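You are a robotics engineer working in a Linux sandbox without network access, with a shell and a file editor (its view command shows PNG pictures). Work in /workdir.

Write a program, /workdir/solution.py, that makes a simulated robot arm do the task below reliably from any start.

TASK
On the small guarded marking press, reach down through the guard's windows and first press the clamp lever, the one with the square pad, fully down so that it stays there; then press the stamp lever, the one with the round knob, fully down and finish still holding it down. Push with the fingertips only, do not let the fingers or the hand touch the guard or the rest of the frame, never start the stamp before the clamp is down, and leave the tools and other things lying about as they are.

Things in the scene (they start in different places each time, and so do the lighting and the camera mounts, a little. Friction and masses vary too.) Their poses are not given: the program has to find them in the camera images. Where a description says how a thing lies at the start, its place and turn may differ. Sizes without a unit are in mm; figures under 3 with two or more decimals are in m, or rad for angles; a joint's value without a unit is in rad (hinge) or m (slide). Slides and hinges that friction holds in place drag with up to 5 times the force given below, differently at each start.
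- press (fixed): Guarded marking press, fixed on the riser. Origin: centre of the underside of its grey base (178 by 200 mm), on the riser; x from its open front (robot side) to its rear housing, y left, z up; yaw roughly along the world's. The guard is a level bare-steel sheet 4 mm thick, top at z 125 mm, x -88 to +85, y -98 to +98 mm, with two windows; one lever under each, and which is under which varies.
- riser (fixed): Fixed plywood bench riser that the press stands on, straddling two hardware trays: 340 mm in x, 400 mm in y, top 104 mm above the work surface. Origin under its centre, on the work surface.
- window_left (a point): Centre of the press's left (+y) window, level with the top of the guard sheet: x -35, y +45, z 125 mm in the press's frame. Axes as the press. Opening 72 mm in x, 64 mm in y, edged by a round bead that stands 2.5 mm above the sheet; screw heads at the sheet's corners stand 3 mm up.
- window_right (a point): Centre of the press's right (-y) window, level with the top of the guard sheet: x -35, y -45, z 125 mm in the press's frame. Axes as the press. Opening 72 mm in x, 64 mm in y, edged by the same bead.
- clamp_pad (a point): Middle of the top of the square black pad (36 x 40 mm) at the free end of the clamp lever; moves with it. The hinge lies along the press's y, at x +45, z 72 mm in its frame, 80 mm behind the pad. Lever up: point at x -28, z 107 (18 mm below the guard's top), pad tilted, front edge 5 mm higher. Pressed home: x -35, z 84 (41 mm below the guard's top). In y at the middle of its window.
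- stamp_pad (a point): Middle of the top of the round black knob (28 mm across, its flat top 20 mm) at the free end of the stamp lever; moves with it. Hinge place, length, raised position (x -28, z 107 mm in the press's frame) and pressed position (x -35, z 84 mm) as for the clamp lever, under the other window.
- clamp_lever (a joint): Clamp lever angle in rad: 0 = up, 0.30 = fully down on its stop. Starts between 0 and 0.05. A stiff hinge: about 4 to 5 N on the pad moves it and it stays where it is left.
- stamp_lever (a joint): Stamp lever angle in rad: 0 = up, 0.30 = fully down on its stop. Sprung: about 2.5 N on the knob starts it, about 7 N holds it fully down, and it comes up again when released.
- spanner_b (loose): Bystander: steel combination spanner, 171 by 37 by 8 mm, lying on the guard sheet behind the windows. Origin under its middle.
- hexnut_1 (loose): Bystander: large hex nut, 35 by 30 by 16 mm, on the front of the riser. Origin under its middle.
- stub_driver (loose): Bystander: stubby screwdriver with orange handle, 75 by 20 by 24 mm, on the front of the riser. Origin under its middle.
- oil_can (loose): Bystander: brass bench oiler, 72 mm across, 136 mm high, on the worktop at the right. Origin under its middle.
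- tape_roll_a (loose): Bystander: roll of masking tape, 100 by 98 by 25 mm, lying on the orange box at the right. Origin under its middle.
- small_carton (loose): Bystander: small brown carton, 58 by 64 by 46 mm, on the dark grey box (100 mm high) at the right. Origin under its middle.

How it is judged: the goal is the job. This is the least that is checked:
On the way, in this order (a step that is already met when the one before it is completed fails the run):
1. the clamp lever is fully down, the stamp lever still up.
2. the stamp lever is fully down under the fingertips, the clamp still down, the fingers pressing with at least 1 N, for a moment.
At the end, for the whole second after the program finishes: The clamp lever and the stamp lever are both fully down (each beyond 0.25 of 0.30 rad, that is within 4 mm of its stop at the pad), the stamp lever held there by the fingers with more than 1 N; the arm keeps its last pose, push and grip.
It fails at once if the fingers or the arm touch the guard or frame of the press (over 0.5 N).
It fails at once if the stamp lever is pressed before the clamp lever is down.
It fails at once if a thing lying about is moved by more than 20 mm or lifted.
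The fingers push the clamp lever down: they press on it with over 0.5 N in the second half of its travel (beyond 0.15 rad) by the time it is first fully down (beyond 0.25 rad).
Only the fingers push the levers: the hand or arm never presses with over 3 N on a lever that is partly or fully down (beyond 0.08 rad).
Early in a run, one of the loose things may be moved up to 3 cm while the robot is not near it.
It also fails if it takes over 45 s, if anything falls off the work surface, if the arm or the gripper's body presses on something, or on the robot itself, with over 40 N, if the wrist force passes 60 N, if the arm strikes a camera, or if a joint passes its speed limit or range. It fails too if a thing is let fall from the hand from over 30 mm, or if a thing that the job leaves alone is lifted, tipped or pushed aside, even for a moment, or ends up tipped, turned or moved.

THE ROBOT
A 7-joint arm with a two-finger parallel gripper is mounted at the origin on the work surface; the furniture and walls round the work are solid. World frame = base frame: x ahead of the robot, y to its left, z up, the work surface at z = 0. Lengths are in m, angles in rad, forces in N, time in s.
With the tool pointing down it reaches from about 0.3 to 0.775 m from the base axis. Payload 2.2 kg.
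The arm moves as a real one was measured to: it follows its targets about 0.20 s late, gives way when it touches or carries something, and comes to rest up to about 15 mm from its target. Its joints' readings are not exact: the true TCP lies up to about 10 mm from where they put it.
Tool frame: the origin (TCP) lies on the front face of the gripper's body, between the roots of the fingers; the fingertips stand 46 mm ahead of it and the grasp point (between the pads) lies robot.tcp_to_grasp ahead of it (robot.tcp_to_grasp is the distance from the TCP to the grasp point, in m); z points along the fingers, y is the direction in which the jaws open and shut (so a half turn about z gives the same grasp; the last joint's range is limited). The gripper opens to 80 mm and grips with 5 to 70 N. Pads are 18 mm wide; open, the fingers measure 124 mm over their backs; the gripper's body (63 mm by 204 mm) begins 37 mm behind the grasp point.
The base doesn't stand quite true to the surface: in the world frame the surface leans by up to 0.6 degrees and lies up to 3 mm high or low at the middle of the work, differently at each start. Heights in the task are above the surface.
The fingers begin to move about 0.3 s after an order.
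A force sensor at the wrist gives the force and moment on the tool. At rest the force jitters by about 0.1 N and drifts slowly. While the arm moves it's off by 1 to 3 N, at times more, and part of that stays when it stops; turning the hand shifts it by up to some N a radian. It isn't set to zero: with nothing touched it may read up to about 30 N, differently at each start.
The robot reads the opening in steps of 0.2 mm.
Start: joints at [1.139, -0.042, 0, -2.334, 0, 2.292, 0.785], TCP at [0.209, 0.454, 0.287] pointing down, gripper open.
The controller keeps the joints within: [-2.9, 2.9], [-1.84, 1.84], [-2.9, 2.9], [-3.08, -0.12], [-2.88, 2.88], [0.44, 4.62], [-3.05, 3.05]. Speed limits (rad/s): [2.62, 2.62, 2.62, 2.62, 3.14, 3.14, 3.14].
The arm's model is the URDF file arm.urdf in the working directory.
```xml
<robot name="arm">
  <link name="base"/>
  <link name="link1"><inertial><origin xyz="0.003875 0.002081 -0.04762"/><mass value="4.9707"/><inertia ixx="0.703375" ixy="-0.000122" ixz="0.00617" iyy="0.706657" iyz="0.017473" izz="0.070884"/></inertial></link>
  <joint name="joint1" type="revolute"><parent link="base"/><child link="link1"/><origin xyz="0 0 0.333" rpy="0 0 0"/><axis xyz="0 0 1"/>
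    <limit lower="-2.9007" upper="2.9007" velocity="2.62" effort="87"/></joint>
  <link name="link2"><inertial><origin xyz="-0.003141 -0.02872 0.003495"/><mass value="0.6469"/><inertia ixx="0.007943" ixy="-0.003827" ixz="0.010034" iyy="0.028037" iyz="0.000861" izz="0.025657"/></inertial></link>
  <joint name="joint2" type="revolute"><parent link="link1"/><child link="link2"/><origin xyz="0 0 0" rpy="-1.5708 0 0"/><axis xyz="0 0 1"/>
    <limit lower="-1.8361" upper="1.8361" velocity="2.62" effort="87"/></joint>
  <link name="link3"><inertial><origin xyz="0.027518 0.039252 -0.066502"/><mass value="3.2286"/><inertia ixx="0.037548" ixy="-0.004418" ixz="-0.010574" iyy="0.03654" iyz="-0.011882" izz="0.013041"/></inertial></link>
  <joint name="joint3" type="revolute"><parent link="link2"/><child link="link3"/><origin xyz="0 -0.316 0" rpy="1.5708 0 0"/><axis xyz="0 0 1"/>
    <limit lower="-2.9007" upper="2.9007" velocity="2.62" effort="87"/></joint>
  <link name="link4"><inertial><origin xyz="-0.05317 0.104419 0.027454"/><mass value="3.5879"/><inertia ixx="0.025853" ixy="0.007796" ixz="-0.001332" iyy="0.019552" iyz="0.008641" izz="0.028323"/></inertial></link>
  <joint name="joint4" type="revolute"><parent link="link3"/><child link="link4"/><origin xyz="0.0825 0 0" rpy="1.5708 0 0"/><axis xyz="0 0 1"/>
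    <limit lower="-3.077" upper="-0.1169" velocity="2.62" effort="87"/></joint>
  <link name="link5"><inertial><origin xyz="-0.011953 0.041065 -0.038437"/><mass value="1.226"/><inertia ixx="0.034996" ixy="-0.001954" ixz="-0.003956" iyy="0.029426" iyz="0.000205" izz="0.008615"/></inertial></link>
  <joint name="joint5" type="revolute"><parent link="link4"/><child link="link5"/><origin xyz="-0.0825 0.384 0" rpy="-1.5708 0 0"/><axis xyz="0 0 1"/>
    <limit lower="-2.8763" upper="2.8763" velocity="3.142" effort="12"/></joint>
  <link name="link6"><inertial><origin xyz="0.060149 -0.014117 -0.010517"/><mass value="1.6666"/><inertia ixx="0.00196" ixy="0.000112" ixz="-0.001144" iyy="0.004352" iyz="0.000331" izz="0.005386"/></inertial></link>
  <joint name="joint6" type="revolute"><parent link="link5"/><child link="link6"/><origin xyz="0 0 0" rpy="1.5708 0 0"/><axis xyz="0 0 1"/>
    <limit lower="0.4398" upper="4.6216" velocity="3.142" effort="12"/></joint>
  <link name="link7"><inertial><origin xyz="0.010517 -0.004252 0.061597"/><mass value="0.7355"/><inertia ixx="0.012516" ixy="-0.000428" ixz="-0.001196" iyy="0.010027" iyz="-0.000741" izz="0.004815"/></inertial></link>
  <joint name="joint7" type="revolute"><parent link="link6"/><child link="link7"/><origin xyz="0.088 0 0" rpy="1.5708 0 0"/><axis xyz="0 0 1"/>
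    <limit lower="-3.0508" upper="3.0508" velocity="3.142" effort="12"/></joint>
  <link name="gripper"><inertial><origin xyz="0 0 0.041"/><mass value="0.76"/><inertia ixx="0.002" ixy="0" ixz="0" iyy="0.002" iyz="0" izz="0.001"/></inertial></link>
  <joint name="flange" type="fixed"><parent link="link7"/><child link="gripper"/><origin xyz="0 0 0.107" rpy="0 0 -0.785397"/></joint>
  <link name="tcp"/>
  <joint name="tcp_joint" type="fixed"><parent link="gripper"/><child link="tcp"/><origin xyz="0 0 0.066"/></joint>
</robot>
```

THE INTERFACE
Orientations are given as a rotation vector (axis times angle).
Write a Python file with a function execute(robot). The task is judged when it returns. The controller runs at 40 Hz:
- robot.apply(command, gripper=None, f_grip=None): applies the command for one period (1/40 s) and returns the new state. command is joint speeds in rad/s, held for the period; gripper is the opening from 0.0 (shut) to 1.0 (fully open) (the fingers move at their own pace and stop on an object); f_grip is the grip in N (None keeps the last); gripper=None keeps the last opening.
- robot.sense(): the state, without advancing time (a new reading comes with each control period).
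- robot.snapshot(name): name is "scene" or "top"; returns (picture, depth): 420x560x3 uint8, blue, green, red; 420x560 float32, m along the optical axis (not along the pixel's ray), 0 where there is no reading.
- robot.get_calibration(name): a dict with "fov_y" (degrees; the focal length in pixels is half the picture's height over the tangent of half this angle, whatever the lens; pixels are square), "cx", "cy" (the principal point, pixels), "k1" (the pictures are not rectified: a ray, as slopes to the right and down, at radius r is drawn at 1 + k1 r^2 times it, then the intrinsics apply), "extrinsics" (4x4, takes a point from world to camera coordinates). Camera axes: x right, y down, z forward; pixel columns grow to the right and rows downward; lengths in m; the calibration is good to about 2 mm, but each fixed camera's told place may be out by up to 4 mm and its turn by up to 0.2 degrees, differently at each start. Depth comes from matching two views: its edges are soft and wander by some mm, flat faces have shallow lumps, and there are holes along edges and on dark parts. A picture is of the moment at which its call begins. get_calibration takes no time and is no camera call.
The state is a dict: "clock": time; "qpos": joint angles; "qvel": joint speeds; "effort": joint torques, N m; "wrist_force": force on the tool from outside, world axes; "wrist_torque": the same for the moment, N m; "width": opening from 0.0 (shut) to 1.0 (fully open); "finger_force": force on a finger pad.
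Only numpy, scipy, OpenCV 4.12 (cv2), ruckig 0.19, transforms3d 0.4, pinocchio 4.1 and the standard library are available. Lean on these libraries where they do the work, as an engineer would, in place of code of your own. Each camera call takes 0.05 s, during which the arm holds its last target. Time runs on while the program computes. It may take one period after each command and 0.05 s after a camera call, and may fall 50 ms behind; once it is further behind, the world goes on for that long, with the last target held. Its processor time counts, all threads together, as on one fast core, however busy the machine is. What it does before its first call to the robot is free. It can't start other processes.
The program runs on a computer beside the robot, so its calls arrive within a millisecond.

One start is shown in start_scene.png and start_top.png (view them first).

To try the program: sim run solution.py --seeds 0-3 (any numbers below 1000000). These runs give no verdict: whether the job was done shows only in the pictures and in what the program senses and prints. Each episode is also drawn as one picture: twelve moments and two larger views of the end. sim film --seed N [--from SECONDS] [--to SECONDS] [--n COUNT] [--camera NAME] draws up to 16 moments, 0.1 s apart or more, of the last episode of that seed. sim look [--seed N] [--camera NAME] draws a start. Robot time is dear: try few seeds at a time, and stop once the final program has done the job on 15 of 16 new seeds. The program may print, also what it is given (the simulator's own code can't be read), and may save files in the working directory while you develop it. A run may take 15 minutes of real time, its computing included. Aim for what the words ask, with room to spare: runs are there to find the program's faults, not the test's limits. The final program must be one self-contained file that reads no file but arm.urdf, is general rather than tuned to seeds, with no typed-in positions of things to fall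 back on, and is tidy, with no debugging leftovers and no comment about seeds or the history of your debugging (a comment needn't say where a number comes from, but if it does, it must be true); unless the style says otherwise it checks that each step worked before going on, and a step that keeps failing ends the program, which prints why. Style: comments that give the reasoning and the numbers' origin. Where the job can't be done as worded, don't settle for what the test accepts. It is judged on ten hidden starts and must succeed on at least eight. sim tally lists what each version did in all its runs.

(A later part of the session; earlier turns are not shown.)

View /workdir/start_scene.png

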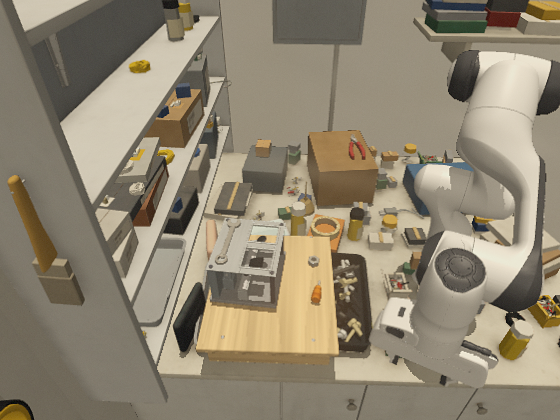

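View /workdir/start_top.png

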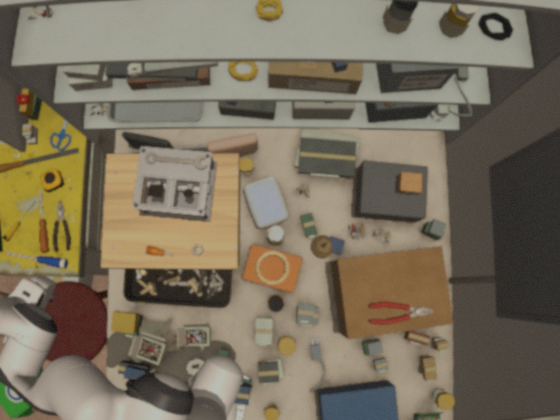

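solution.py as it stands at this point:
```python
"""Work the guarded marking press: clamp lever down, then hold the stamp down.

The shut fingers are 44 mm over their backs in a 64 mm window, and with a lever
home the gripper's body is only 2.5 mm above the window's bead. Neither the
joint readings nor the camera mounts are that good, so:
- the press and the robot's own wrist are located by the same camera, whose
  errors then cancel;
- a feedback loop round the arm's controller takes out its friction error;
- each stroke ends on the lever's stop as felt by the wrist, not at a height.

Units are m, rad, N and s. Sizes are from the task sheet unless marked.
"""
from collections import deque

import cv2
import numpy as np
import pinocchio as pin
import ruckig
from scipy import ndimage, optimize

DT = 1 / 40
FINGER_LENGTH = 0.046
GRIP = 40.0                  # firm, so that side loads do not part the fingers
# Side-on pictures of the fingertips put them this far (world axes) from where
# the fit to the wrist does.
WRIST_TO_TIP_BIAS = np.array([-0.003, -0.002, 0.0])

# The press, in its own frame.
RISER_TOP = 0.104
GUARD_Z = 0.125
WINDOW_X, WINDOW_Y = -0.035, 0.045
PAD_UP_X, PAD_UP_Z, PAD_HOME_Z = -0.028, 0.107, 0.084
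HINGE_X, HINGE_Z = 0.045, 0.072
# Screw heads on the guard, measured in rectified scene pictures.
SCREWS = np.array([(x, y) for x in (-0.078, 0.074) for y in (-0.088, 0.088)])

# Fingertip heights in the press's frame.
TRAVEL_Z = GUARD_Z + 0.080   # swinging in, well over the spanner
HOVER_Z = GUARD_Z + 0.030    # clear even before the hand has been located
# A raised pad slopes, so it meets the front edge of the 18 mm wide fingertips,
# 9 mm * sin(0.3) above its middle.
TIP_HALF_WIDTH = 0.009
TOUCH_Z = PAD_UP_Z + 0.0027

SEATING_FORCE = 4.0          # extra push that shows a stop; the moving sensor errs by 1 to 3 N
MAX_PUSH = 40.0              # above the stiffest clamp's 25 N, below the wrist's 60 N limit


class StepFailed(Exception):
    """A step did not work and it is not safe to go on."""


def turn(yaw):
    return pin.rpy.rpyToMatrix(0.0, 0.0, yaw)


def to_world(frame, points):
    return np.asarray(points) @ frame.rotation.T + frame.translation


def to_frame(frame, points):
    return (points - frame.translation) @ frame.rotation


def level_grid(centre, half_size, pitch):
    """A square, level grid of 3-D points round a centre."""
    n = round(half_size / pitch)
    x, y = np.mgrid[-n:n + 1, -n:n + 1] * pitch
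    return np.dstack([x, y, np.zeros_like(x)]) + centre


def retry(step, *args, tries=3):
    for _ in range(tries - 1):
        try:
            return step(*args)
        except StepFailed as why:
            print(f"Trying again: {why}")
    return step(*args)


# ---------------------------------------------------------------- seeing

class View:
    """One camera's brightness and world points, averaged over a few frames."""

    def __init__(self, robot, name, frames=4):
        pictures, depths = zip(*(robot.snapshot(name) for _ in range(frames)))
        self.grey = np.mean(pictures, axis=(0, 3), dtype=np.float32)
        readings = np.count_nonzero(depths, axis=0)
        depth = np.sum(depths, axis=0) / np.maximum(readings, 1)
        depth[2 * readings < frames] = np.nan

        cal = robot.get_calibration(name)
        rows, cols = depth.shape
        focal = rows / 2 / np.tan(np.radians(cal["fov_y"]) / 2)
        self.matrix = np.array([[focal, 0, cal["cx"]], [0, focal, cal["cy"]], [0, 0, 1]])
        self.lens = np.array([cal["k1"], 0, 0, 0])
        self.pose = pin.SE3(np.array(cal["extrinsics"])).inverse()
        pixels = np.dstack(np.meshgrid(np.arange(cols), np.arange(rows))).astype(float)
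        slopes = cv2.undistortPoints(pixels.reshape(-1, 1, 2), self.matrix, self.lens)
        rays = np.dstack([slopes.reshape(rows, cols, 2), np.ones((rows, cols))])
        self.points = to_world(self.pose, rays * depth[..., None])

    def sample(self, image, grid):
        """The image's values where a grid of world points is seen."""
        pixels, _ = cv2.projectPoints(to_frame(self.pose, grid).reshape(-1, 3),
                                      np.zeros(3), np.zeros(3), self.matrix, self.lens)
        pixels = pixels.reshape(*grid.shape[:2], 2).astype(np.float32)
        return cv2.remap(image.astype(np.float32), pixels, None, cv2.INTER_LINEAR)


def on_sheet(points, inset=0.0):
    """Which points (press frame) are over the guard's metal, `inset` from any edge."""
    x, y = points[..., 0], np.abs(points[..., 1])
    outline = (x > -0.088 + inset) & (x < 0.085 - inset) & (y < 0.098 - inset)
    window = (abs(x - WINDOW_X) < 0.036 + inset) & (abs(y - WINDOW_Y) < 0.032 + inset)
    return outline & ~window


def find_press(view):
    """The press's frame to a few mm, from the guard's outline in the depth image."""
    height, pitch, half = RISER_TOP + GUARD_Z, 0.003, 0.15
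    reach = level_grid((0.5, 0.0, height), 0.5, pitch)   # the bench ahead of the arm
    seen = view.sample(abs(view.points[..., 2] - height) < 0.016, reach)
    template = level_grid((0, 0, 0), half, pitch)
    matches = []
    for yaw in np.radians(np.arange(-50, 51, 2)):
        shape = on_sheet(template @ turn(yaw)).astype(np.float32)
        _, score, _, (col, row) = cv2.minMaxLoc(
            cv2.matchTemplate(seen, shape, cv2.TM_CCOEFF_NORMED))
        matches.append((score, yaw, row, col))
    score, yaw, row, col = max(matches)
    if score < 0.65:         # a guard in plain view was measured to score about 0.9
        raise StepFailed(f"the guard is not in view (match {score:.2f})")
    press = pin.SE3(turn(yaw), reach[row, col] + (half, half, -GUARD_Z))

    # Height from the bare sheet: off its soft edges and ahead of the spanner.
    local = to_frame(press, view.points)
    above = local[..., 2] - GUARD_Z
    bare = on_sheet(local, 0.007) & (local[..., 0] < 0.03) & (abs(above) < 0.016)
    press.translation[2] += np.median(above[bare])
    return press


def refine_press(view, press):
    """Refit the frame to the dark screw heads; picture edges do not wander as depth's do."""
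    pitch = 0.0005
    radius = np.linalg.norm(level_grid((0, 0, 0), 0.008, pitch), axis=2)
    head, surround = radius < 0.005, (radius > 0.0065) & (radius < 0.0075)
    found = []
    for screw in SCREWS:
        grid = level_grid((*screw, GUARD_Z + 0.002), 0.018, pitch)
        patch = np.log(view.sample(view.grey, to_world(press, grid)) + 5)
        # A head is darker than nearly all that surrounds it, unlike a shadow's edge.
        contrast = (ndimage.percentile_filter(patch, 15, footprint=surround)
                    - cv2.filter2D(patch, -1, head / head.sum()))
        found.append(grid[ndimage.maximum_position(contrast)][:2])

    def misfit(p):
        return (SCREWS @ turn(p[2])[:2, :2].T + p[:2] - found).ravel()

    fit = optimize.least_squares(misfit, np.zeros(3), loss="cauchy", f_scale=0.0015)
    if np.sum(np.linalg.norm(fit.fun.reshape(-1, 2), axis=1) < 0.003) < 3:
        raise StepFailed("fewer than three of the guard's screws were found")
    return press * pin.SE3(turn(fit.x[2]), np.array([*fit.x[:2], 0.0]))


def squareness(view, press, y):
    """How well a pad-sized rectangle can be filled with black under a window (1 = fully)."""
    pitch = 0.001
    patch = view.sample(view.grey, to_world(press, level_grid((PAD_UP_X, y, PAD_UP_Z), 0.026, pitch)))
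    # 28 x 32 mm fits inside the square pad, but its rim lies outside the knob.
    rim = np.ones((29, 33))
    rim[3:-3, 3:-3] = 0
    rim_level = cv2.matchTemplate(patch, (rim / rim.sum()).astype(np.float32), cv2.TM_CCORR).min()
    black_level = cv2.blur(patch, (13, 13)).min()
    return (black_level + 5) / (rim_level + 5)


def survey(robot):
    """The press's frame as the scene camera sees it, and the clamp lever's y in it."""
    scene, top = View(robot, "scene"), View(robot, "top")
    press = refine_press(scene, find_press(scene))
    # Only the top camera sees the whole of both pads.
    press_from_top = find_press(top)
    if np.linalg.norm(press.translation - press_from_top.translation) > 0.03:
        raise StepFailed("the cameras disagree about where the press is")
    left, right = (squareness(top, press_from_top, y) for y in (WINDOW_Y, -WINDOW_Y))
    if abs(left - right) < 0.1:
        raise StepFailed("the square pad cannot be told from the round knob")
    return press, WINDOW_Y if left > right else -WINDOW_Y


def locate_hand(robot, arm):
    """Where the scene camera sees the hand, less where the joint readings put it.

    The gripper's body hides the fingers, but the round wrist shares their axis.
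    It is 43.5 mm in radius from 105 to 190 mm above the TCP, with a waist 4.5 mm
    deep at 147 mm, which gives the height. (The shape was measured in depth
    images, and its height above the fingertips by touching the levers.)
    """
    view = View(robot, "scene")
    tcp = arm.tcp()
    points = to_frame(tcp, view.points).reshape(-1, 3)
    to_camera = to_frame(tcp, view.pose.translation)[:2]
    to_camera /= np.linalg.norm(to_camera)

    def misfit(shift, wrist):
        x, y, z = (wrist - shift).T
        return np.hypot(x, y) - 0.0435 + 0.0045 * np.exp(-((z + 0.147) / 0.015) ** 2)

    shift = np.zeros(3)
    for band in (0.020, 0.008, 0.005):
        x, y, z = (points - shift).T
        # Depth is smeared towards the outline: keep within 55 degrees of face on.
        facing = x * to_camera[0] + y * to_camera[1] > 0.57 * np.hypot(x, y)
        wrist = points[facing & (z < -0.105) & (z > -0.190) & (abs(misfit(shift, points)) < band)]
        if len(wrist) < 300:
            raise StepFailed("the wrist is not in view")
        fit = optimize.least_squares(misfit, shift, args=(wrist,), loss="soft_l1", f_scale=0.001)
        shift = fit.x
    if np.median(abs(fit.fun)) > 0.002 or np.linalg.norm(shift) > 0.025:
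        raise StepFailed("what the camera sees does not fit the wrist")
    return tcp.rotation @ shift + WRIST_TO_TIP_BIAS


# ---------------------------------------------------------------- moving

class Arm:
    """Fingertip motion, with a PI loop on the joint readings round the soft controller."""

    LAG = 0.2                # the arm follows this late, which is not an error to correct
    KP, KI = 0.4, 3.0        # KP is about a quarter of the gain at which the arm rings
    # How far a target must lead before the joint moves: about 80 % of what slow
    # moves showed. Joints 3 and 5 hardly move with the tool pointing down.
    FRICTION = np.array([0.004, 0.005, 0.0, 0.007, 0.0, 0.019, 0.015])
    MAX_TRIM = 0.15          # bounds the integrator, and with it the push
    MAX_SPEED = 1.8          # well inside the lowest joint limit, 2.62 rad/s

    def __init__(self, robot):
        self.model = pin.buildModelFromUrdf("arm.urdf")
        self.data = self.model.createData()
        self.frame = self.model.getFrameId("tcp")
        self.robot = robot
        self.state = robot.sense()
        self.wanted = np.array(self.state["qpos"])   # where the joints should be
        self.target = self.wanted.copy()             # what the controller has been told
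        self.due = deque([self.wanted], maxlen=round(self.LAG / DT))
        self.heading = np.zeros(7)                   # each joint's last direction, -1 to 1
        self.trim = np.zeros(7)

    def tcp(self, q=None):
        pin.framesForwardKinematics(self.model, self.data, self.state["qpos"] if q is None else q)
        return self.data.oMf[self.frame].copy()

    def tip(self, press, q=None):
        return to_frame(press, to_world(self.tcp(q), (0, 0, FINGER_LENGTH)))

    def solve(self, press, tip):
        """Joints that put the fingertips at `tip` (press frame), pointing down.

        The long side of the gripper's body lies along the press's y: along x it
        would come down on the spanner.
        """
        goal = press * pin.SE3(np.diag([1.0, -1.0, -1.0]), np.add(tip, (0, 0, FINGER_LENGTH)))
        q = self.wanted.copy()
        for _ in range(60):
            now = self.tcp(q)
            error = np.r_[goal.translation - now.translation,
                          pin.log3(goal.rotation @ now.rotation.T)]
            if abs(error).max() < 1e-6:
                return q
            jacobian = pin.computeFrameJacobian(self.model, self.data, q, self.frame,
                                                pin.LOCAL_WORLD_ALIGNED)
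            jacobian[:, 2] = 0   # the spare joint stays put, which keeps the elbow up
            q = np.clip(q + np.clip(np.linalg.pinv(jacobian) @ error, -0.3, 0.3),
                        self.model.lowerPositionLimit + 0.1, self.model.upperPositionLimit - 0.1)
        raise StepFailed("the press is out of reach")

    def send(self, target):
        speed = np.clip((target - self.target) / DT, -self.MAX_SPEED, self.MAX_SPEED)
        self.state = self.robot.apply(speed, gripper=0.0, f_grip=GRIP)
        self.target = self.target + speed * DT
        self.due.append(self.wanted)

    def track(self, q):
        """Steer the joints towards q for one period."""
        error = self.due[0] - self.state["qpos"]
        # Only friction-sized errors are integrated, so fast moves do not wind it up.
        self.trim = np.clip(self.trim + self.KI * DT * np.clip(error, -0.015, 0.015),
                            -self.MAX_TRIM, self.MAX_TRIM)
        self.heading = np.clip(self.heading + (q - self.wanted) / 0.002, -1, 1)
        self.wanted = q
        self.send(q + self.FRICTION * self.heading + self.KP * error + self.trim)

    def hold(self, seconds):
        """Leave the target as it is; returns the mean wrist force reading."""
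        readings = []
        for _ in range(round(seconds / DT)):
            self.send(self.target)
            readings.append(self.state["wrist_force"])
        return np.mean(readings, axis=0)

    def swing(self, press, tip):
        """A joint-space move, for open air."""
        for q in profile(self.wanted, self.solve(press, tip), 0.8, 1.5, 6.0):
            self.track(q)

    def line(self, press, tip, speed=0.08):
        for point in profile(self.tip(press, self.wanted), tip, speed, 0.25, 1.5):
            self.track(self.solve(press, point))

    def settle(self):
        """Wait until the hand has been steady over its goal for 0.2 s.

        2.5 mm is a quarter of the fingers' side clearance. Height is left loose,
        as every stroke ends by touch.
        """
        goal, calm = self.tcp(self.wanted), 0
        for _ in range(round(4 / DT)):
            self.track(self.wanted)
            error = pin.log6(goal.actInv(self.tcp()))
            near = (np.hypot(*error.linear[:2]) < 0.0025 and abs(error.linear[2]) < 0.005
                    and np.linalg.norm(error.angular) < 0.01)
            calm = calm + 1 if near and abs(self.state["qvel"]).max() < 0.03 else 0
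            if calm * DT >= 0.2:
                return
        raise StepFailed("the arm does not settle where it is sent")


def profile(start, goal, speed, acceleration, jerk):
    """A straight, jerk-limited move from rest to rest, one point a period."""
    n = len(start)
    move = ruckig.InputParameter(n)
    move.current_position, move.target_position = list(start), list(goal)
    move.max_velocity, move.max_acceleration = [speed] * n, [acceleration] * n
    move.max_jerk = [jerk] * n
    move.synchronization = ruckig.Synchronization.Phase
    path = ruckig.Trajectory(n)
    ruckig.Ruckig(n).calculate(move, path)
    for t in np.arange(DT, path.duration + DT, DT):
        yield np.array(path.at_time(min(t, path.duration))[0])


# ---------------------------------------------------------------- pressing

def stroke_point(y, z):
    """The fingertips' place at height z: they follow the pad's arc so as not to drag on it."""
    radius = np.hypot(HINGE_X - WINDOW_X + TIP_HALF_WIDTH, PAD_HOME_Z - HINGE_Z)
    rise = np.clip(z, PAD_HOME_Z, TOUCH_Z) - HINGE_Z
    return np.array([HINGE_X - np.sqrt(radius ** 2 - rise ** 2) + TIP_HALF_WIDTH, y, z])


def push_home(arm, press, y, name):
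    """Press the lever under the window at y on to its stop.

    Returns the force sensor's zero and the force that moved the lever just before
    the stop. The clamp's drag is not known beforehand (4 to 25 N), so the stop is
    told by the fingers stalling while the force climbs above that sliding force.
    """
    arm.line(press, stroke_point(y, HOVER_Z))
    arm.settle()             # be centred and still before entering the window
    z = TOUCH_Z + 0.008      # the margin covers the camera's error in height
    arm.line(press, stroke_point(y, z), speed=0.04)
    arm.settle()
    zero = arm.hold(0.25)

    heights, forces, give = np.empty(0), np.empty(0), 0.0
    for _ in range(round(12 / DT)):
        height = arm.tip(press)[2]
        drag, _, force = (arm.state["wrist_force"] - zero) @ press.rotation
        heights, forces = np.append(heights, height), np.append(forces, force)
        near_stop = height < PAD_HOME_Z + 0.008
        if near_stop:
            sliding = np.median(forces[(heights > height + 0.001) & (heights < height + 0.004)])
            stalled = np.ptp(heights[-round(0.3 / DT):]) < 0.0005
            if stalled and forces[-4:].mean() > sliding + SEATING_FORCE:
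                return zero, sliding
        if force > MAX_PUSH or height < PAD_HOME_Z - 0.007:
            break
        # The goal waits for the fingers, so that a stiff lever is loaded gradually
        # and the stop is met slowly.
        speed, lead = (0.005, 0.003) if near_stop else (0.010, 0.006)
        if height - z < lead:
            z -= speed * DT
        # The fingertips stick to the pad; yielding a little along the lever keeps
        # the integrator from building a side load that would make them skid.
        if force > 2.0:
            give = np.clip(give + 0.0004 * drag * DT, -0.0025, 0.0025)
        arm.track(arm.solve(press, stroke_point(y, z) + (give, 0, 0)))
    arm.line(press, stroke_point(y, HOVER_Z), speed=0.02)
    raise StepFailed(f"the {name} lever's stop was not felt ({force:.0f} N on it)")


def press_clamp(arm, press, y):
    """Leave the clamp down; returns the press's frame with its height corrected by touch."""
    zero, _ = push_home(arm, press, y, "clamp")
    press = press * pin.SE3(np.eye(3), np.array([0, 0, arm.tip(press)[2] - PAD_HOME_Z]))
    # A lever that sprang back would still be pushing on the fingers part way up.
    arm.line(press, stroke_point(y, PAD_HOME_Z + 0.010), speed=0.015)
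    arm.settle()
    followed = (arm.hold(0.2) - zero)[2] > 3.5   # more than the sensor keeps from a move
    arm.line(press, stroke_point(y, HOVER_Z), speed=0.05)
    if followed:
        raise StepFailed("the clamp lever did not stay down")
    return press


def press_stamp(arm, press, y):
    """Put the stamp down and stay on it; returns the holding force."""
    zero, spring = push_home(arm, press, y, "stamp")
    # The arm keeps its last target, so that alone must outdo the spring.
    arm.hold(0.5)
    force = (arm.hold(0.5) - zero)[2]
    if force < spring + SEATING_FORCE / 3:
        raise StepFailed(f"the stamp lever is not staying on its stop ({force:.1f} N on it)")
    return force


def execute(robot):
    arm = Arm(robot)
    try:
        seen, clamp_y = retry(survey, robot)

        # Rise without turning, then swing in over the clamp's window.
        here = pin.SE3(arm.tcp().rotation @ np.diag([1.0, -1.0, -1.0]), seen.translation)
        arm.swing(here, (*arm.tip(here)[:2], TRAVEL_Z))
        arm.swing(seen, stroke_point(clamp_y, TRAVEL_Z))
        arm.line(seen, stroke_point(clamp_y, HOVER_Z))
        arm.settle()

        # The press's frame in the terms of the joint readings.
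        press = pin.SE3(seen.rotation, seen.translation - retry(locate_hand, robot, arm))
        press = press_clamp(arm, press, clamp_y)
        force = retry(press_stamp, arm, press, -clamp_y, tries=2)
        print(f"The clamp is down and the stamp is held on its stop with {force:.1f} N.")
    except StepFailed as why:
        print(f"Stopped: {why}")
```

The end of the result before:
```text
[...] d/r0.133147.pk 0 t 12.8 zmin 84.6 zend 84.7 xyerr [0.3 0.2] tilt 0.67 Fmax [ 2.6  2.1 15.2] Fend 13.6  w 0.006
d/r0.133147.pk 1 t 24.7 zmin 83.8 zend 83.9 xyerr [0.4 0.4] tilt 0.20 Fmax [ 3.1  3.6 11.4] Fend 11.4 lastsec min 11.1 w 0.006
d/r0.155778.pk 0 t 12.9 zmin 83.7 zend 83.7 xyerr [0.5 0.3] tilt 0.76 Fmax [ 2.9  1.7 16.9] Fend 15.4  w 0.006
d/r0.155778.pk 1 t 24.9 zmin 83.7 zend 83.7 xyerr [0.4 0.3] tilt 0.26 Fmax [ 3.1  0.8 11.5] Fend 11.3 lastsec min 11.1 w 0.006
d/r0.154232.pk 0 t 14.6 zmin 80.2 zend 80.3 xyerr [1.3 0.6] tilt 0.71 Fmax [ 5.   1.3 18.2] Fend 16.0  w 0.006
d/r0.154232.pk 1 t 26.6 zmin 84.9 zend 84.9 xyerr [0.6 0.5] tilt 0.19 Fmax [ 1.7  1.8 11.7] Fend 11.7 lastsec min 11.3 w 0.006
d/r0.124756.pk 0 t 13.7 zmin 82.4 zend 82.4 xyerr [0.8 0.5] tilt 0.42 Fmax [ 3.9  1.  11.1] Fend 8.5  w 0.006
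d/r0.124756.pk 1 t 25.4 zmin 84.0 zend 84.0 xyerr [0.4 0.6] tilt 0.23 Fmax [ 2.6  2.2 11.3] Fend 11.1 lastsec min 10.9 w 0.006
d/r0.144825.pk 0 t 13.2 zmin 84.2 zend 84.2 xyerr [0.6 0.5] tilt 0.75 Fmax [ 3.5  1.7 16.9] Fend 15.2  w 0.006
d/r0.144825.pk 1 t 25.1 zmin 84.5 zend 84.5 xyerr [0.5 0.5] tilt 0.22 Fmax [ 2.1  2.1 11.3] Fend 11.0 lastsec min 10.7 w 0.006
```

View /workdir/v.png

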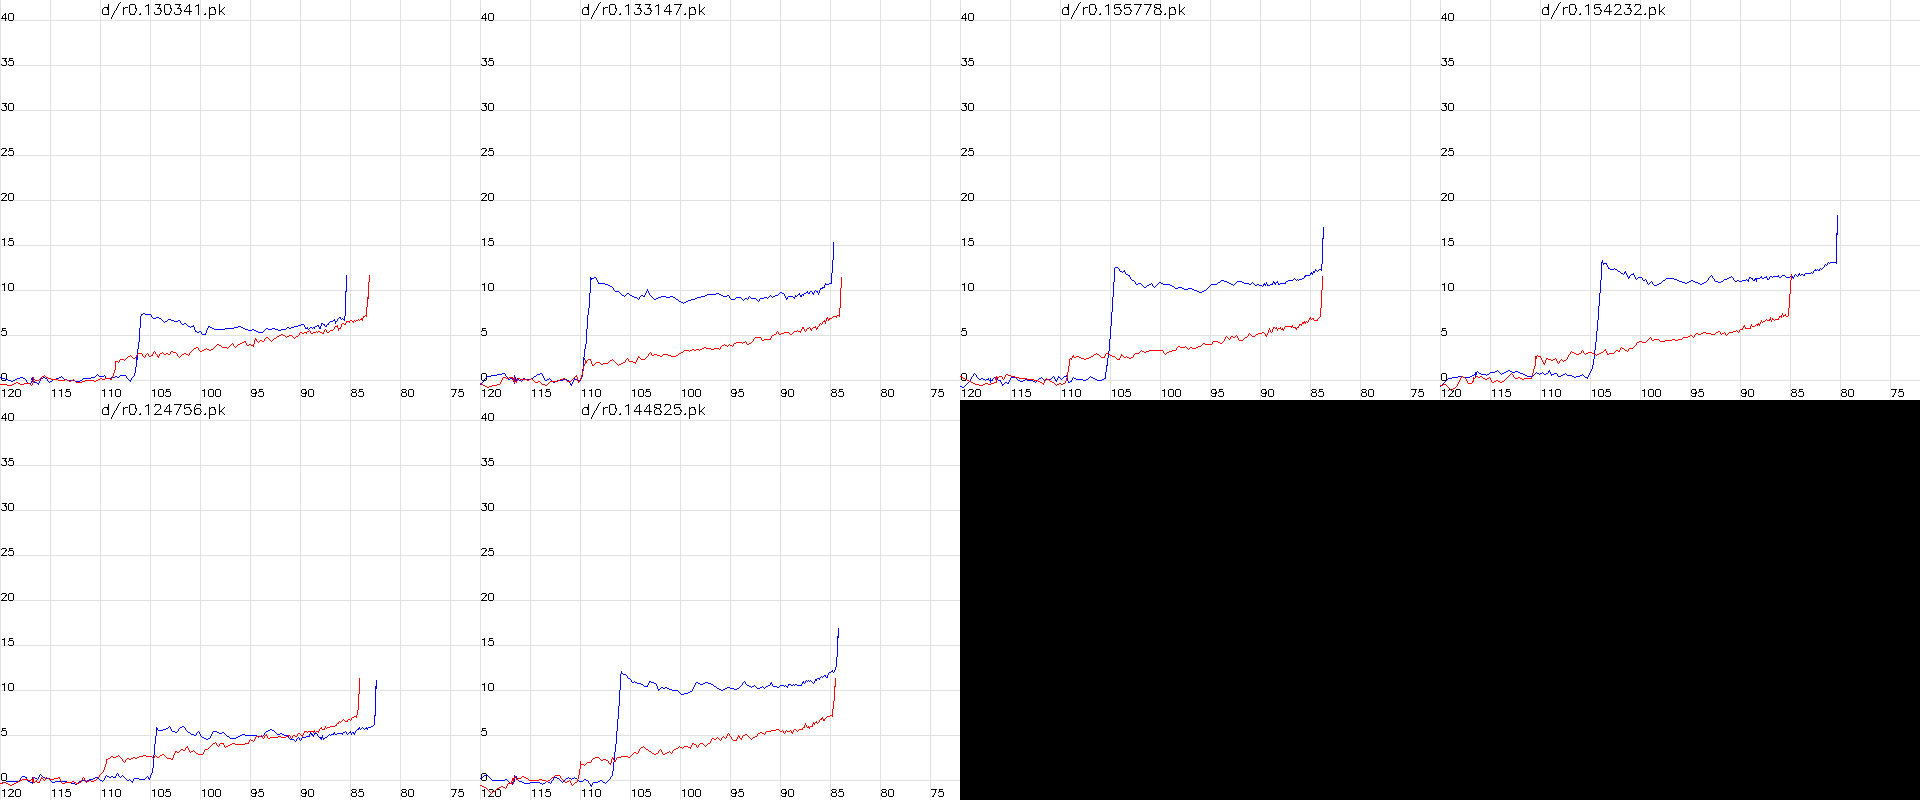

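```bash
cd /workdir; head -7 ed.py > ed3.py; cat >> ed3.py <<'E'
between('    pitch = 0.0005\n','def squareness','''    pitch, half = 0.0005, 0.020
    radius = np.linalg.norm(level_grid((0, 0, 0), 0.008, pitch), axis=2)
    head, surround = radius < 0.005, (radius > 0.0065) & (radius < 0.0075)
    # The four heads vote together, so one that is hidden or mimicked does no harm.
    shifts = level_grid((0, 0, 0), 0.009, pitch).reshape(-1, 3)
    yaws = np.radians(np.arange(-4, 4.1, 0.25))
    votes = []
    for screw in SCREWS:
        grid = level_grid(screw, half, pitch)
        patch = np.log(view.sample(view.grey, to_world(press, grid)) + 5)
        # A head is darker than nearly all that surrounds it, unlike a shadow's edge.
        contrast = (ndimage.percentile_filter(patch, 15, footprint=surround)
                    - cv2.filter2D(patch, -1, head / head.sum()))
        cells = (np.array([turn(yaw) @ screw + shifts for yaw in yaws]) - grid[0, 0]) / pitch
        votes.append(ndimage.map_coordinates(np.maximum(contrast, 0),
                                             [cells[..., 0], cells[..., 1]], order=1))
    i, j = ndimage.maximum_position(np.sum(votes, axis=0))
    if sum(vote[i, j] > 0.15 for vote in votes) < 2:
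        raise StepFailed("the guard's screws were not found")
    return press * pin.SE3(turn(yaws[i]), shifts[j])


''')
rep('[(x, y) for x in (-0.078','[(x, y, GUARD_Z + 0.002) for x in (-0.078')
rep('''            stalled = np.ptp''','''            if sliding < 1.5:    # the fingers have missed the lever
                break
            stalled = np.ptp''')
rep('PAD_HOME_Z - 0.007','PAD_HOME_Z - HEIGHT_DOUBT'); rep('PAD_HOME_Z + 0.008','PAD_HOME_Z + HEIGHT_DOUBT')
rep("TOUCH_Z + 0.008      # the margin covers the camera's error in height","TOUCH_Z + HEIGHT_DOUBT")
rep('''TOUCH_Z = PAD_UP_Z + 0.0027
''','''TOUCH_Z = PAD_UP_Z + 0.0027
HEIGHT_DOUBT = 0.008         # heights by camera and by touch were seen to differ by half this
''')
open('solution.py','w').write(s)
E
python3 ed3.py
cat > chk.py <<'E'
import sys,glob,os,pickle
from solution import *
np.set_printoptions(precision=1,suppress=True,linewidth=200)
class F:
    def __init__(s,G=None): s.G=G; s.k=-1
    def sense(s): return {'qpos':np.zeros(7)}
    def snapshot(s,n): s.k+=1; return s.G['snap'][s.k][2]
    def get_calibration(s,n): return s.G['cal'][n]
A=Arm(F())
for f in sorted(glob.glob('d/r*.pk'),key=os.path.getmtime)[-int(sys.argv[1]):]:
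    G=pickle.load(open(f,'rb')); p,y=survey(F(G)); print(f,p.translation*1e3,np.degrees(pin.rpy.matrixToRpy(p.rotation)[2]).round(1),y,end=' ')
    for a,b,P,y,r in G['ph']:
        P=pin.SE3(P); S=[s for _,s in G['log'][a:b+4]]; z=np.array([A.tip(P,s['qpos'])[2] for s in S]); i=np.argmax(z<.1145)-12
        W=np.array([np.r_[s['wrist_force']@P.rotation,s['wrist_torque']@P.rotation] for s in S]); W-=W[i-8:i].mean(0); w=W[-6:].mean(0); L=-.219
        print('| contact xy',np.array([L*w[0]-w[4],w[3]+L*w[1]])/w[2]*1e3,end=' ')
    print()
E
python3 chk.py 10
```

```text
d/r0.135009.pk [518.4 141.3  99. ] -14.7 -0.045 | contact xy [-1.3 -4.8] | contact xy [  1.4 -11.4] 
d/r0.121585.pk [532.2 196.8  99.4] -4.8 -0.045 | contact xy [1.5 6.3] | contact xy [-2.8  0.3] 
d/r0.128573.pk [533.2 150.2 100.7] 20.5 -0.045 | contact xy [-1.6 -7.1] | contact xy [4.6 0.9] 
d/r0.131201.pk [518.  105.  106.8] 7.0 -0.045 | contact xy [-1.4 -8.7] | contact xy [-1.8 -6.1] 
d/r0.130341.pk [538.3 147.9 105.4] 12.0 0.045 | contact xy [-0.4  1.3] | contact xy [ 3.5 -1. ] 
d/r0.133147.pk [526.9 151.4 100.5] -14.7 0.045 | contact xy [-4.2  1.6] | contact xy [-2.5 -1.6] 
d/r0.155778.pk [507.7 132.1 107.6] 15.0 0.045 | contact xy [-0.3 -4.6] | contact xy [-1.8 -0.7] 
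d/r0.154232.pk [516.5 167.5 106.3] 0.0 -0.045 | contact xy [2.4 3.5] | contact xy [ 2.3 -3.6] 
d/r0.124756.pk [563.1 154.  103. ] 2.8 0.045 | contact xy [-3.2 -1.5] | contact xy [-2.  -8.2] 
d/r0.144825.pk [538.1  90.7 103.6] -8.0 -0.045 | contact xy [-3.5 -2.2] | contact xy [ -0.4 -10.4]
```

```bash
cd /workdir; sed -i "s/^    print()/        w=W[(z>z[-1]+.001)\&(z<z[-1]+.003)].mean(0); print('before y %.1f'%((w[3]+L*w[1])\/w[2]*1e3),end=' ')\n    print()/" chk.py; cat solution.py tail.py > dbg.py; sim run dbg.py --seeds 100-105 | grep -v -e drawn -e printed; sim run dbg.py --seeds 106-111 | grep -v -e printed; python3 an.py 12; python3 chk.py 12
```

View /workdir/v.png

```text
seed 100: ran (29.76 s, 0.46 s of it while the program computed)
  peaks (forces smoothed over 0.04 s; joint_speed as a share of its limit): {'wrist_N': 17.73, 'joint_speed': 0.32}
    sq 0.98 sq 0.74 press [512.2  58.5 109.5] -1.7 0.045
    hand [-5.7  3.1 -0.5]
    The clamp is down and the stamp is held on its stop with 11.7 N.
    key 0.168800
seed 101: ran (28.29 s, 0.44 s of it while the program computed)
  peaks (forces smoothed over 0.04 s; joint_speed as a share of its limit): {'wrist_N': 17.32, 'joint_speed': 0.32}
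    sq 0.40 sq 0.78 press [509.7 174.   98. ] 14.5 -0.045
    hand [-1.8  1.6 -6.9]
    The clamp is down and the stamp is held on its stop with 11.5 N.
    key 0.158829
seed 102: ran (28.92 s, 0.45 s of it while the program computed)
  peaks (forces smoothed over 0.04 s; joint_speed as a share of its limit): {'wrist_N': 18.01, 'joint_speed': 0.32}
    sq 0.69 sq 0.95 press [495.7 147.6 101.9] 3.0 -0.045
    hand [-5.5 -1.7 -8.3]
    The clamp is down and the stamp is held on its stop with 11.3 N.
    key 0.101232
seed 103: ran (28.72 s, 0.47 s of it while the program computed)
  peaks (forces smoothed over 0.04 s; joint_speed as a share of its limit): {'wrist_N': 17.84, 'joint_speed': 0.32}
    sq 0.39 sq 0.80 press [487.  161.7 101.8] 7.5 -0.045
    hand [-6.6 -2.8 -6.6]
    The clamp is down and the stamp is held on its stop with 10.9 N.
    key 0.142433
seed 104: ran (28.97 s, 0.38 s of it while the program computed)
  peaks (forces smoothed over 0.04 s; joint_speed as a share of its limit): {'wrist_N': 11.74, 'joint_speed': 0.32}
    sq 0.79 sq 0.39 press [516.7 114.6 104.2] 3.0 0.045
    hand [-5.4  1.4 -7.5]
    The clamp is down and the stamp is held on its stop with 11.4 N.
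    key 0.120528
seed 105: ran (30.11 s, 0.38 s of it while the program computed)
  peaks (forces smoothed over 0.04 s; joint_speed as a share of its limit): {'wrist_N': 16.75, 'joint_speed': 0.32}
    sq 0.41 sq 0.80 press [549.2 143.3 110.9] -8.7 -0.045
    hand [-3.5 -0.8 -7.2]
    The clamp is down and the stamp is held on its stop with 10.8 N.
    key 0.101475
6 run
seed 106: ran (29.01 s, 0.41 s of it while the program computed)
  peaks (forces smoothed over 0.04 s; joint_speed as a share of its limit): {'wrist_N': 11.67, 'joint_speed': 0.32}
    sq 0.68 sq 0.34 press [543.1 123.9 108.9] -8.5 0.045
    hand [-3.5  0.9 -4.2]
    The clamp is down and the stamp is held on its stop with 11.3 N.
    key 0.170677
seed 107: ran (28.75 s, 0.4 s of it while the program computed)
  peaks (forces smoothed over 0.04 s; joint_speed as a share of its limit): {'wrist_N': 18.02, 'joint_speed': 0.32}
    sq 0.41 sq 0.77 press [533.   76.5 101.3] -0.8 -0.045
    hand [-2.6 -1.  -8.2]
    The clamp is down and the stamp is held on its stop with 11.1 N.
    key 0.122257
seed 108: ran (30.4 s, 0.4 s of it while the program computed)
  peaks (forces smoothed over 0.04 s; joint_speed as a share of its limit): {'wrist_N': 18.56, 'joint_speed': 0.32}
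    sq 0.39 sq 0.78 press [521.  175.6 109.1] -19.0 -0.045
    hand [-9.8 -1.5 -3.9]
    The clamp is down and the stamp is held on its stop with 11.1 N.
    key 0.138371
seed 109: ran (28.56 s, 0.41 s of it while the program computed)
  peaks (forces smoothed over 0.04 s; joint_speed as a share of its limit): {'wrist_N': 11.44, 'joint_speed': 0.32}
    sq 0.74 sq 0.41 press [552.1  74.  101.8] 1.0 0.045
    hand [-4.8  2.9 -9.4]
    The clamp is down and the stamp is held on its stop with 11.2 N.
    key 0.150165
seed 110: ran (29.19 s, 0.37 s of it while the program computed)
  peaks (forces smoothed over 0.04 s; joint_speed as a share of its limit): {'wrist_N': 14.47, 'joint_speed': 0.32}
    sq 0.68 sq 0.37 press [501.3  71.6 104. ] -12.3 0.045
    hand [-6.2  0.1 -6.6]
    The clamp is down and the stamp is held on its stop with 11.7 N.
    key 0.157114
seed 111: ran (28.01 s, 0.36 s of it while the program computed)
  peaks (forces smoothed over 0.04 s; joint_speed as a share of its limit): {'wrist_N': 15.04, 'joint_speed': 0.32}
    sq 0.65 sq 0.27 press [535.3  98.1 105.2] -23.0 0.045
    hand [-7.1 -1.6 -3.4]
    The clamp is down and the stamp is held on its stop with 11.3 N.
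    key 0.111047
seed 106 drawn, picture: /workdir/pics/film_34_106.png
seed 107 drawn, picture: /workdir/pics/film_34_107.png
seed 108 drawn, picture: /workdir/pics/film_34_108.png
seed 109 drawn, picture: /workdir/pics/film_34_109.png
seed 110 drawn, picture: /workdir/pics/film_34_110.png
seed 111 drawn, picture: /workdir/pics/film_34_111.png
6 run
d/r0.101232.pk 0 t 13.6 zmin 82.0 zend 82.0 xyerr [0.7 0.5] tilt 0.78 Fmax [ 4.9  2.8 17.5] Fend 15.7  w 0.006
d/r0.101232.pk 1 t 25.6 zmin 84.6 zend 84.6 xyerr [0.5 0.5] tilt 0.20 Fmax [ 2.   1.9 11.6] Fend 11.2 lastsec min 11.2 w 0.006
d/r0.158829.pk 0 t 12.9 zmin 84.9 zend 84.9 xyerr [0.7 0.3] tilt 0.74 Fmax [ 3.4  0.8 17.5] Fend 15.8  w 0.006
d/r0.158829.pk 1 t 25.0 zmin 83.5 zend 83.5 xyerr [0.3 0.3] tilt 0.26 Fmax [ 2.1  2.5 11.9] Fend 11.7 lastsec min 11.6 w 0.006
d/r0.142433.pk 0 t 13.6 zmin 81.7 zend 81.8 xyerr [0.7 0.3] tilt 0.76 Fmax [ 3.6  1.2 17.6] Fend 15.9  w 0.006
d/r0.142433.pk 1 t 25.4 zmin 84.2 zend 84.2 xyerr [0.3 0.2] tilt 0.22 Fmax [ 2.2  1.1 11.1] Fend 10.8 lastsec min 10.7 w 0.006
d/r0.168800.pk 0 t 14.4 zmin 81.8 zend 81.8 xyerr [0.8 0.5] tilt 0.75 Fmax [ 4.2  1.4 17.6] Fend 15.8  w 0.006
d/r0.168800.pk 1 t 26.5 zmin 84.0 zend 84.0 xyerr [0.5 0.6] tilt 0.22 Fmax [ 2.8  1.4 11.9] Fend 11.7 lastsec min 11.5 w 0.006
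d/r0.120528.pk 0 t 13.8 zmin 82.0 zend 82.0 xyerr [0.8 0.6] tilt 0.42 Fmax [ 3.8  2.  10.7] Fend 8.4  w 0.006
d/r0.120528.pk 1 t 25.7 zmin 83.2 zend 83.2 xyerr [0.5 0.6] tilt 0.25 Fmax [ 3.2  1.3 11.5] Fend 11.3 lastsec min 11.2 w 0.006
d/r0.101475.pk 0 t 14.3 zmin 77.1 zend 77.2 xyerr [2.7 0.8] tilt 0.57 Fmax [ 6.1  3.6 15.6] Fend 13.7  w 0.006
d/r0.101475.pk 1 t 26.8 zmin 84.0 zend 84.0 xyerr [0.4 0.3] tilt 0.25 Fmax [ 1.8  2.  11. ] Fend 10.9 lastsec min 10.6 w 0.006
d/r0.150165.pk 0 t 13.8 zmin 82.5 zend 82.5 xyerr [0.6 0.3] tilt 0.40 Fmax [ 4.2  1.  10.6] Fend 8.0  w 0.006
d/r0.150165.pk 1 t 25.3 zmin 84.5 zend 84.5 xyerr [0.5 0.2] tilt 0.21 Fmax [ 2.4  0.8 11.5] Fend 11.2 lastsec min 11.1 w 0.006
d/r0.122257.pk 0 t 13.6 zmin 82.3 zend 82.3 xyerr [0.8 0.1] tilt 0.77 Fmax [ 4.8  1.4 17.8] Fend 15.4  w 0.006
d/r0.122257.pk 1 t 25.4 zmin 83.8 zend 83.8 xyerr [0.3 0.3] tilt 0.26 Fmax [ 2.4  2.8 11.2] Fend 11.1 lastsec min 10.9 w 0.006
d/r0.138371.pk 0 t 13.6 zmin 83.4 zend 83.5 xyerr [0.7 0.5] tilt 0.69 Fmax [ 4.7  5.  17.6] Fend 15.4  w 0.006
d/r0.138371.pk 1 t 27.1 zmin 84.9 zend 85.0 xyerr [0.7 0.3] tilt 0.17 Fmax [ 1.7  1.2 11.4] Fend 11.1 lastsec min 11.0 w 0.006
d/r0.170677.pk 0 t 13.9 zmin 82.1 zend 82.1 xyerr [0.5 0.9] tilt 0.35 Fmax [4.2 1.6 9.6] Fend 7.2  w 0.006
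d/r0.170677.pk 1 t 25.7 zmin 82.9 zend 82.9 xyerr [0.5 0.5] tilt 0.27 Fmax [ 3.1  2.3 11.5] Fend 11.4 lastsec min 11.1 w 0.006
d/r0.157114.pk 0 t 13.8 zmin 83.1 zend 83.2 xyerr [0.5 0.8] tilt 0.64 Fmax [ 3.1  2.2 14.6] Fend 13.0  w 0.006
d/r0.157114.pk 1 t 25.9 zmin 83.3 zend 83.3 xyerr [0.4 0.5] tilt 0.27 Fmax [ 2.7  2.2 11.9] Fend 11.8 lastsec min 11.5 w 0.006
d/r0.111047.pk 0 t 12.9 zmin 85.4 zend 85.4 xyerr [0.3 0.3] tilt 0.59 Fmax [ 3.5  4.3 14.6] Fend 12.4  w 0.006
d/r0.111047.pk 1 t 24.7 zmin 84.0 zend 84.0 xyerr [0.3 0.3] tilt 0.22 Fmax [ 2.6  3.  11.5] Fend 11.1 lastsec min 11.1 w 0.006
d/r0.101232.pk [495.7 147.6 101.9] 3.0 -0.045 | contact xy [ 2.2 -3. ] before y 1.8 | contact xy [-0.9 -2.5] before y 4.1 
d/r0.158829.pk [509.7 174.   98. ] 14.5 -0.045 | contact xy [-1.7 -8.1] before y -9.2 | contact xy [ 0.  -1.7] before y -1.7 
d/r0.142433.pk [487.  161.7 101.8] 7.5 -0.045 | contact xy [-0.6 -7.1] before y -10.9 | contact xy [ 3.5 -2.7] before y -7.9 
d/r0.168800.pk [512.2  58.5 109.5] -1.7 0.045 | contact xy [-0.8 -5.5] before y -8.4 | contact xy [-2.  -6.1] before y -13.4 
d/r0.120528.pk [516.7 114.6 104.2] 3.0 0.045 | contact xy [-0.8 -2.4] before y -0.3 | contact xy [ 1.9 -5.6] before y -3.6 
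d/r0.101475.pk [549.2 143.3 110.9] -8.7 -0.045 | contact xy [-1.7 -9.1] before y -7.0 | contact xy [-1.  0.] before y 5.0 
d/r0.150165.pk [552.1  74.  101.8] 1.0 0.045 | contact xy [ -0.6 -10.6] before y -8.0 | contact xy [-3.9 -5.2] before y -10.1 
d/r0.122257.pk [533.   76.5 101.3] -0.8 -0.045 | contact xy [ 0.5 -9.4] before y -9.7 | contact xy [-0.8 -6.9] before y -4.6 
d/r0.138371.pk [521.  175.6 109.1] -19.0 -0.045 | contact xy [-1.5  6. ] before y 10.5 | contact xy [4.7 1.1] before y 5.5 
d/r0.170677.pk [543.1 123.9 108.9] -8.5 0.045 | contact xy [-3.7  4.4] before y 7.2 | contact xy [3.1 0.7] before y -1.5 
d/r0.157114.pk [501.3  71.6 104. ] -12.3 0.045 | contact xy [-2.8  3. ] before y 8.4 | contact xy [  1.7 -11.9] before y -14.2 
d/r0.111047.pk [535.3  98.1 105.2] -23.0 0.045 | contact xy [-0.  -1.2] before y 3.5 | contact xy [-2.6 -8. ] before y -13.2
```

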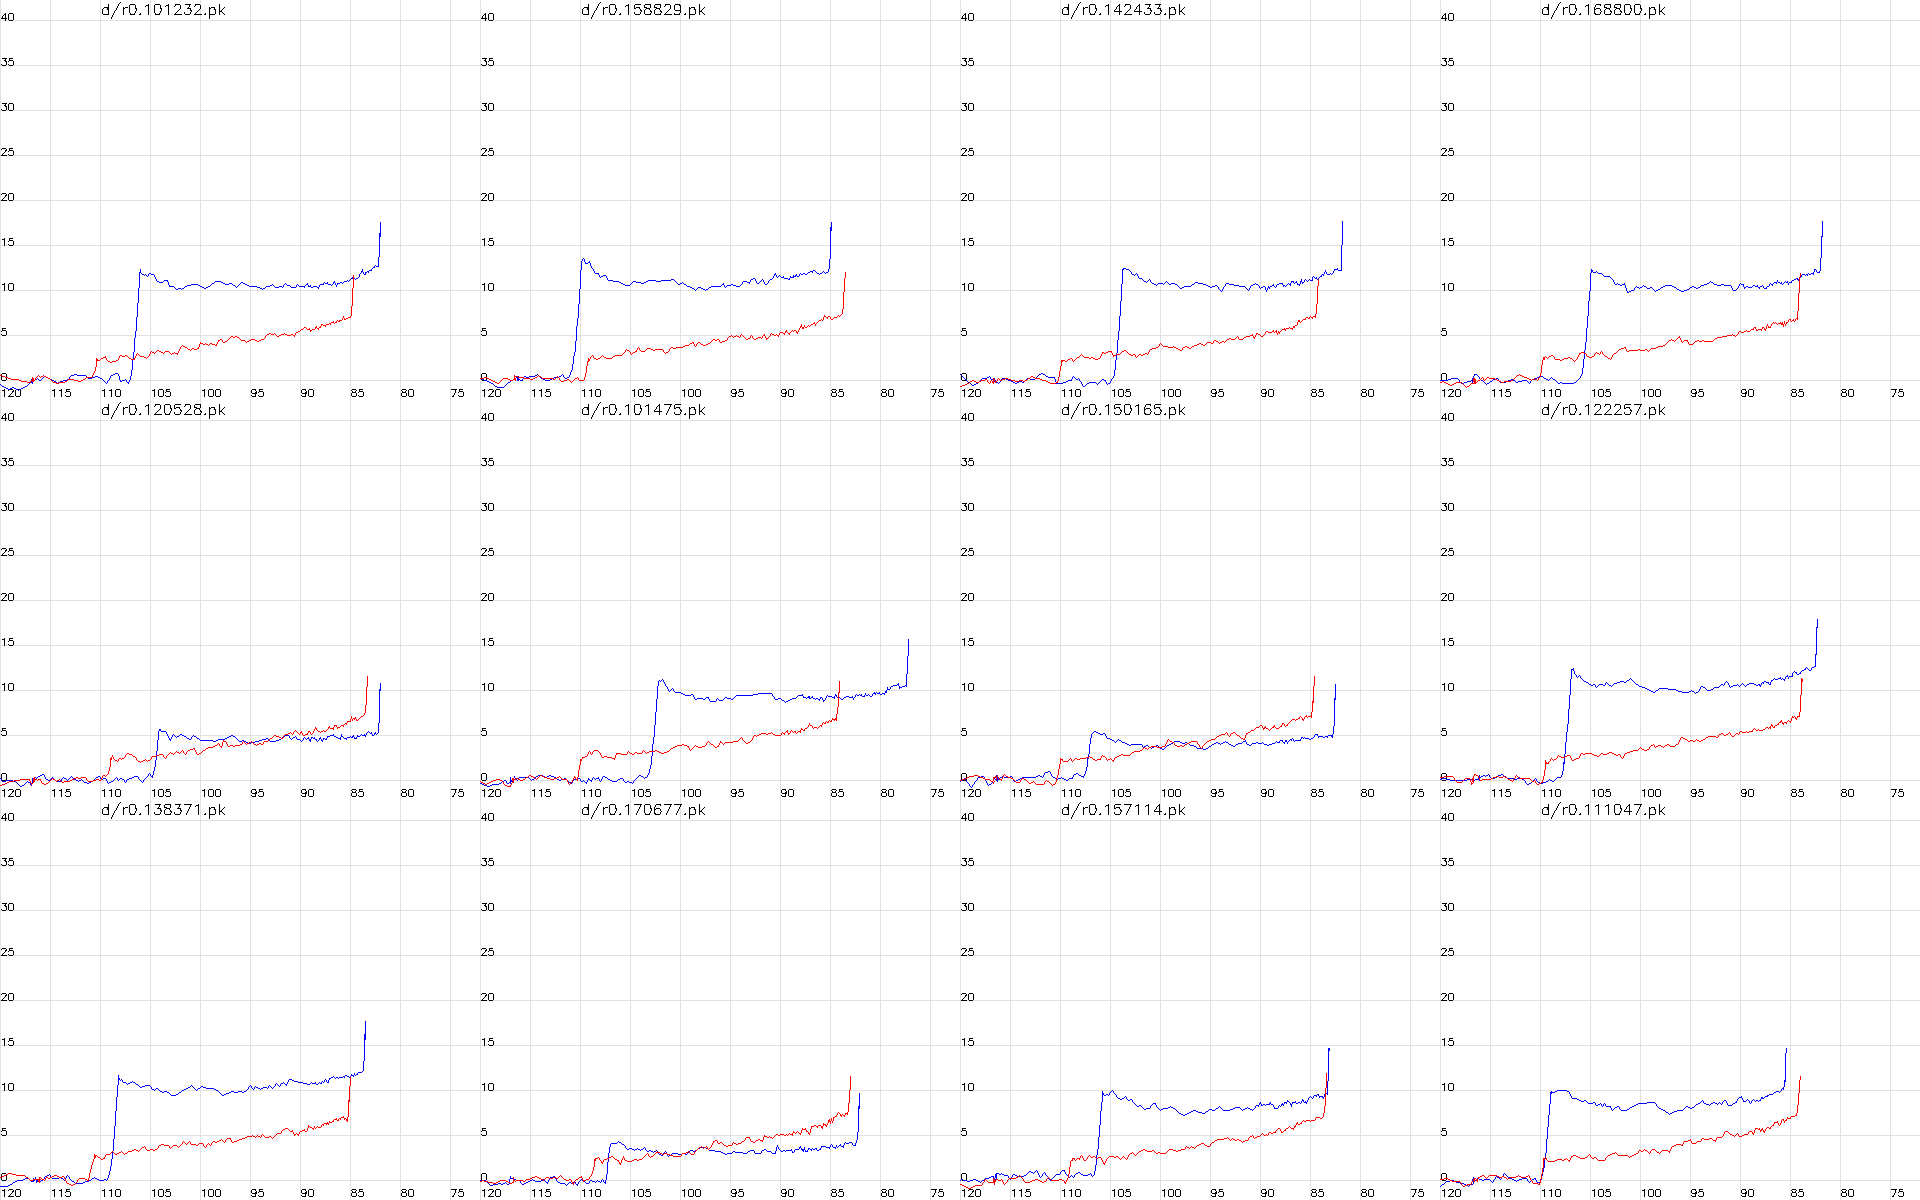

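```bash
cd /workdir; cat > z.py <<'E'
exec(open('chk.py').read().split('for f in')[0])
for f in sorted(glob.glob('d/r*.pk'),key=os.path.getmtime)[-18:]:
    G=pickle.load(open(f,'rb')); r=F(G); r.k=7; v=View(r,'scene'); T=A.tcp(G['log'][G['snap'][8][1]-1][1]['qpos'])
    A.state={'qpos':G['log'][G['snap'][8][1]-1][1]['qpos']}; r.k=7; h=locate_hand(r,A)-WRIST_TO_TIP_BIAS
    a,b,P,y,_=G['ph'][0]; e=A.tip(pin.SE3(P),G['log'][b][1]['qpos'])[2]-.084
    p=v.points.reshape(-1,3)-T.translation-h+[0,0,e]; rr=np.hypot(p[:,0],p[:,1]); m=(p[:,1]>.7*rr)&(abs(rr-.0435)<.012)
    print(f[4:11],'e %5.1f hz %5.1f pz %.1f'%(e*1e3,h[2]*1e3,(P[2,3]+h[2])*1e3),np.array([np.median(rr[m&(abs(p[:,2]-z)<.003)])-.0435 for z in np.arange(.111,.19,.006)])*1e3)
E
python3 z.py
```

```text
.130341 e   1.4 hz  -4.1 pz 105.4 [ 0.6  0.2 -0.3 -1.1 -2.3 -3.4 -4.  -3.7 -2.5 -1.4 -0.7 -0.6 -0.2 -0.1]
.133147 e   0.7 hz  -7.1 pz 100.5 [-0.4 -0.2  0.  -0.6 -2.1 -3.8 -4.4 -3.9 -2.5 -1.2 -0.4 -0.1 -0.  -0.1]
.155778 e  -0.3 hz  -4.3 pz 107.6 [-0.2  0.  -0.1 -0.8 -2.5 -3.8 -4.1 -3.6 -2.3 -1.  -0.3 -0.1 -0.1  0.1]
.154232 e  -3.7 hz  -9.7 pz 106.3 [ 0.1 -0.4 -0.4 -1.7 -3.1 -4.1 -3.7 -2.4 -1.2 -0.1 -0.5 -1.1 -1.3 -2. ]
.124756 e  -1.6 hz  -5.6 pz 103.0 [ 1.1  0.5 -0.  -1.4 -3.2 -4.2 -4.1 -3.5 -2.3 -1.1 -0.5 -0.4 -0.4 -0.4]
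.144825 e   0.2 hz  -6.9 pz 103.6 [ 0.6  0.5  0.1 -0.8 -2.6 -4.  -4.6 -3.9 -2.  -1.  -0.5 -0.6 -0.6 -1.1]
.101232 e  -2.0 hz  -8.3 pz 101.9 [ 0.  -0.4 -0.7 -1.4 -2.8 -3.8 -3.8 -3.  -1.6 -0.5 -0.4 -0.4 -0.5 -0.5]
.158829 e   0.9 hz  -6.9 pz 98.0 [ 0.6  0.5  0.3 -0.8 -2.3 -3.6 -3.9 -3.4 -2.1 -1.1 -1.1 -1.1 -1.  -1.3]
.142433 e  -2.2 hz  -6.6 pz 101.8 [-0.4 -0.6 -0.7 -1.3 -2.6 -3.5 -3.5 -3.1 -1.6 -0.7 -0.2 -0.1  0.   0.3]
.168800 e  -2.2 hz  -0.5 pz 109.5 [ 0.2 -0.1 -0.4 -1.6 -2.7 -3.7 -3.8 -3.  -1.7 -0.8 -0.5 -0.5 -0.7 -1.1]
.120528 e  -2.0 hz  -7.5 pz 104.2 [-0.3 -0.6 -0.8 -1.5 -2.8 -3.9 -4.  -3.  -2.1 -0.7  0.1  0.3  0.1 -0.5]
.101475 e  -6.8 hz  -7.2 pz 110.9 [-1.6 -1.8 -1.6 -1.7 -2.5 -2.7 -2.1 -1.3 -0.7 -0.1 -0.4 -0.9 -1.3 -1.4]
.150165 e  -1.5 hz  -9.4 pz 101.8 [-0.1 -0.1 -0.4 -1.2 -2.6 -3.4 -3.9 -3.3 -1.9 -0.9 -0.6 -0.5 -0.5 -0.5]
.122257 e  -1.7 hz  -8.2 pz 101.3 [-0.1 -0.1 -0.2 -1.2 -2.4 -3.6 -4.  -3.5 -1.9 -0.5 -0.1 -0.3 -0.5 -0.5]
.138371 e  -0.5 hz  -3.9 pz 109.1 [-0.1  0.2 -0.  -0.8 -2.8 -3.6 -4.  -3.2 -1.6 -0.5 -0.3 -0.6 -0.5 -0.8]
.170677 e  -1.9 hz  -4.2 pz 108.9 [ 0.5  0.3 -0.4 -1.5 -3.1 -4.2 -4.5 -3.8 -1.9 -0.8 -0.5 -0.6 -0.6 -0.5]
.157114 e  -0.9 hz  -6.6 pz 104.0 [-0.1  0.1 -0.1 -1.  -2.6 -3.6 -4.1 -3.3 -2.1 -1.1 -0.4 -0.1  0.  -0.4]
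.111047 e   1.4 hz  -3.4 pz 105.2 [ 0.5  0.5  0.2 -0.5 -2.1 -3.5 -3.9 -3.4 -2.4 -1.3 -1.1 -1.2 -1.  -1.4]
```

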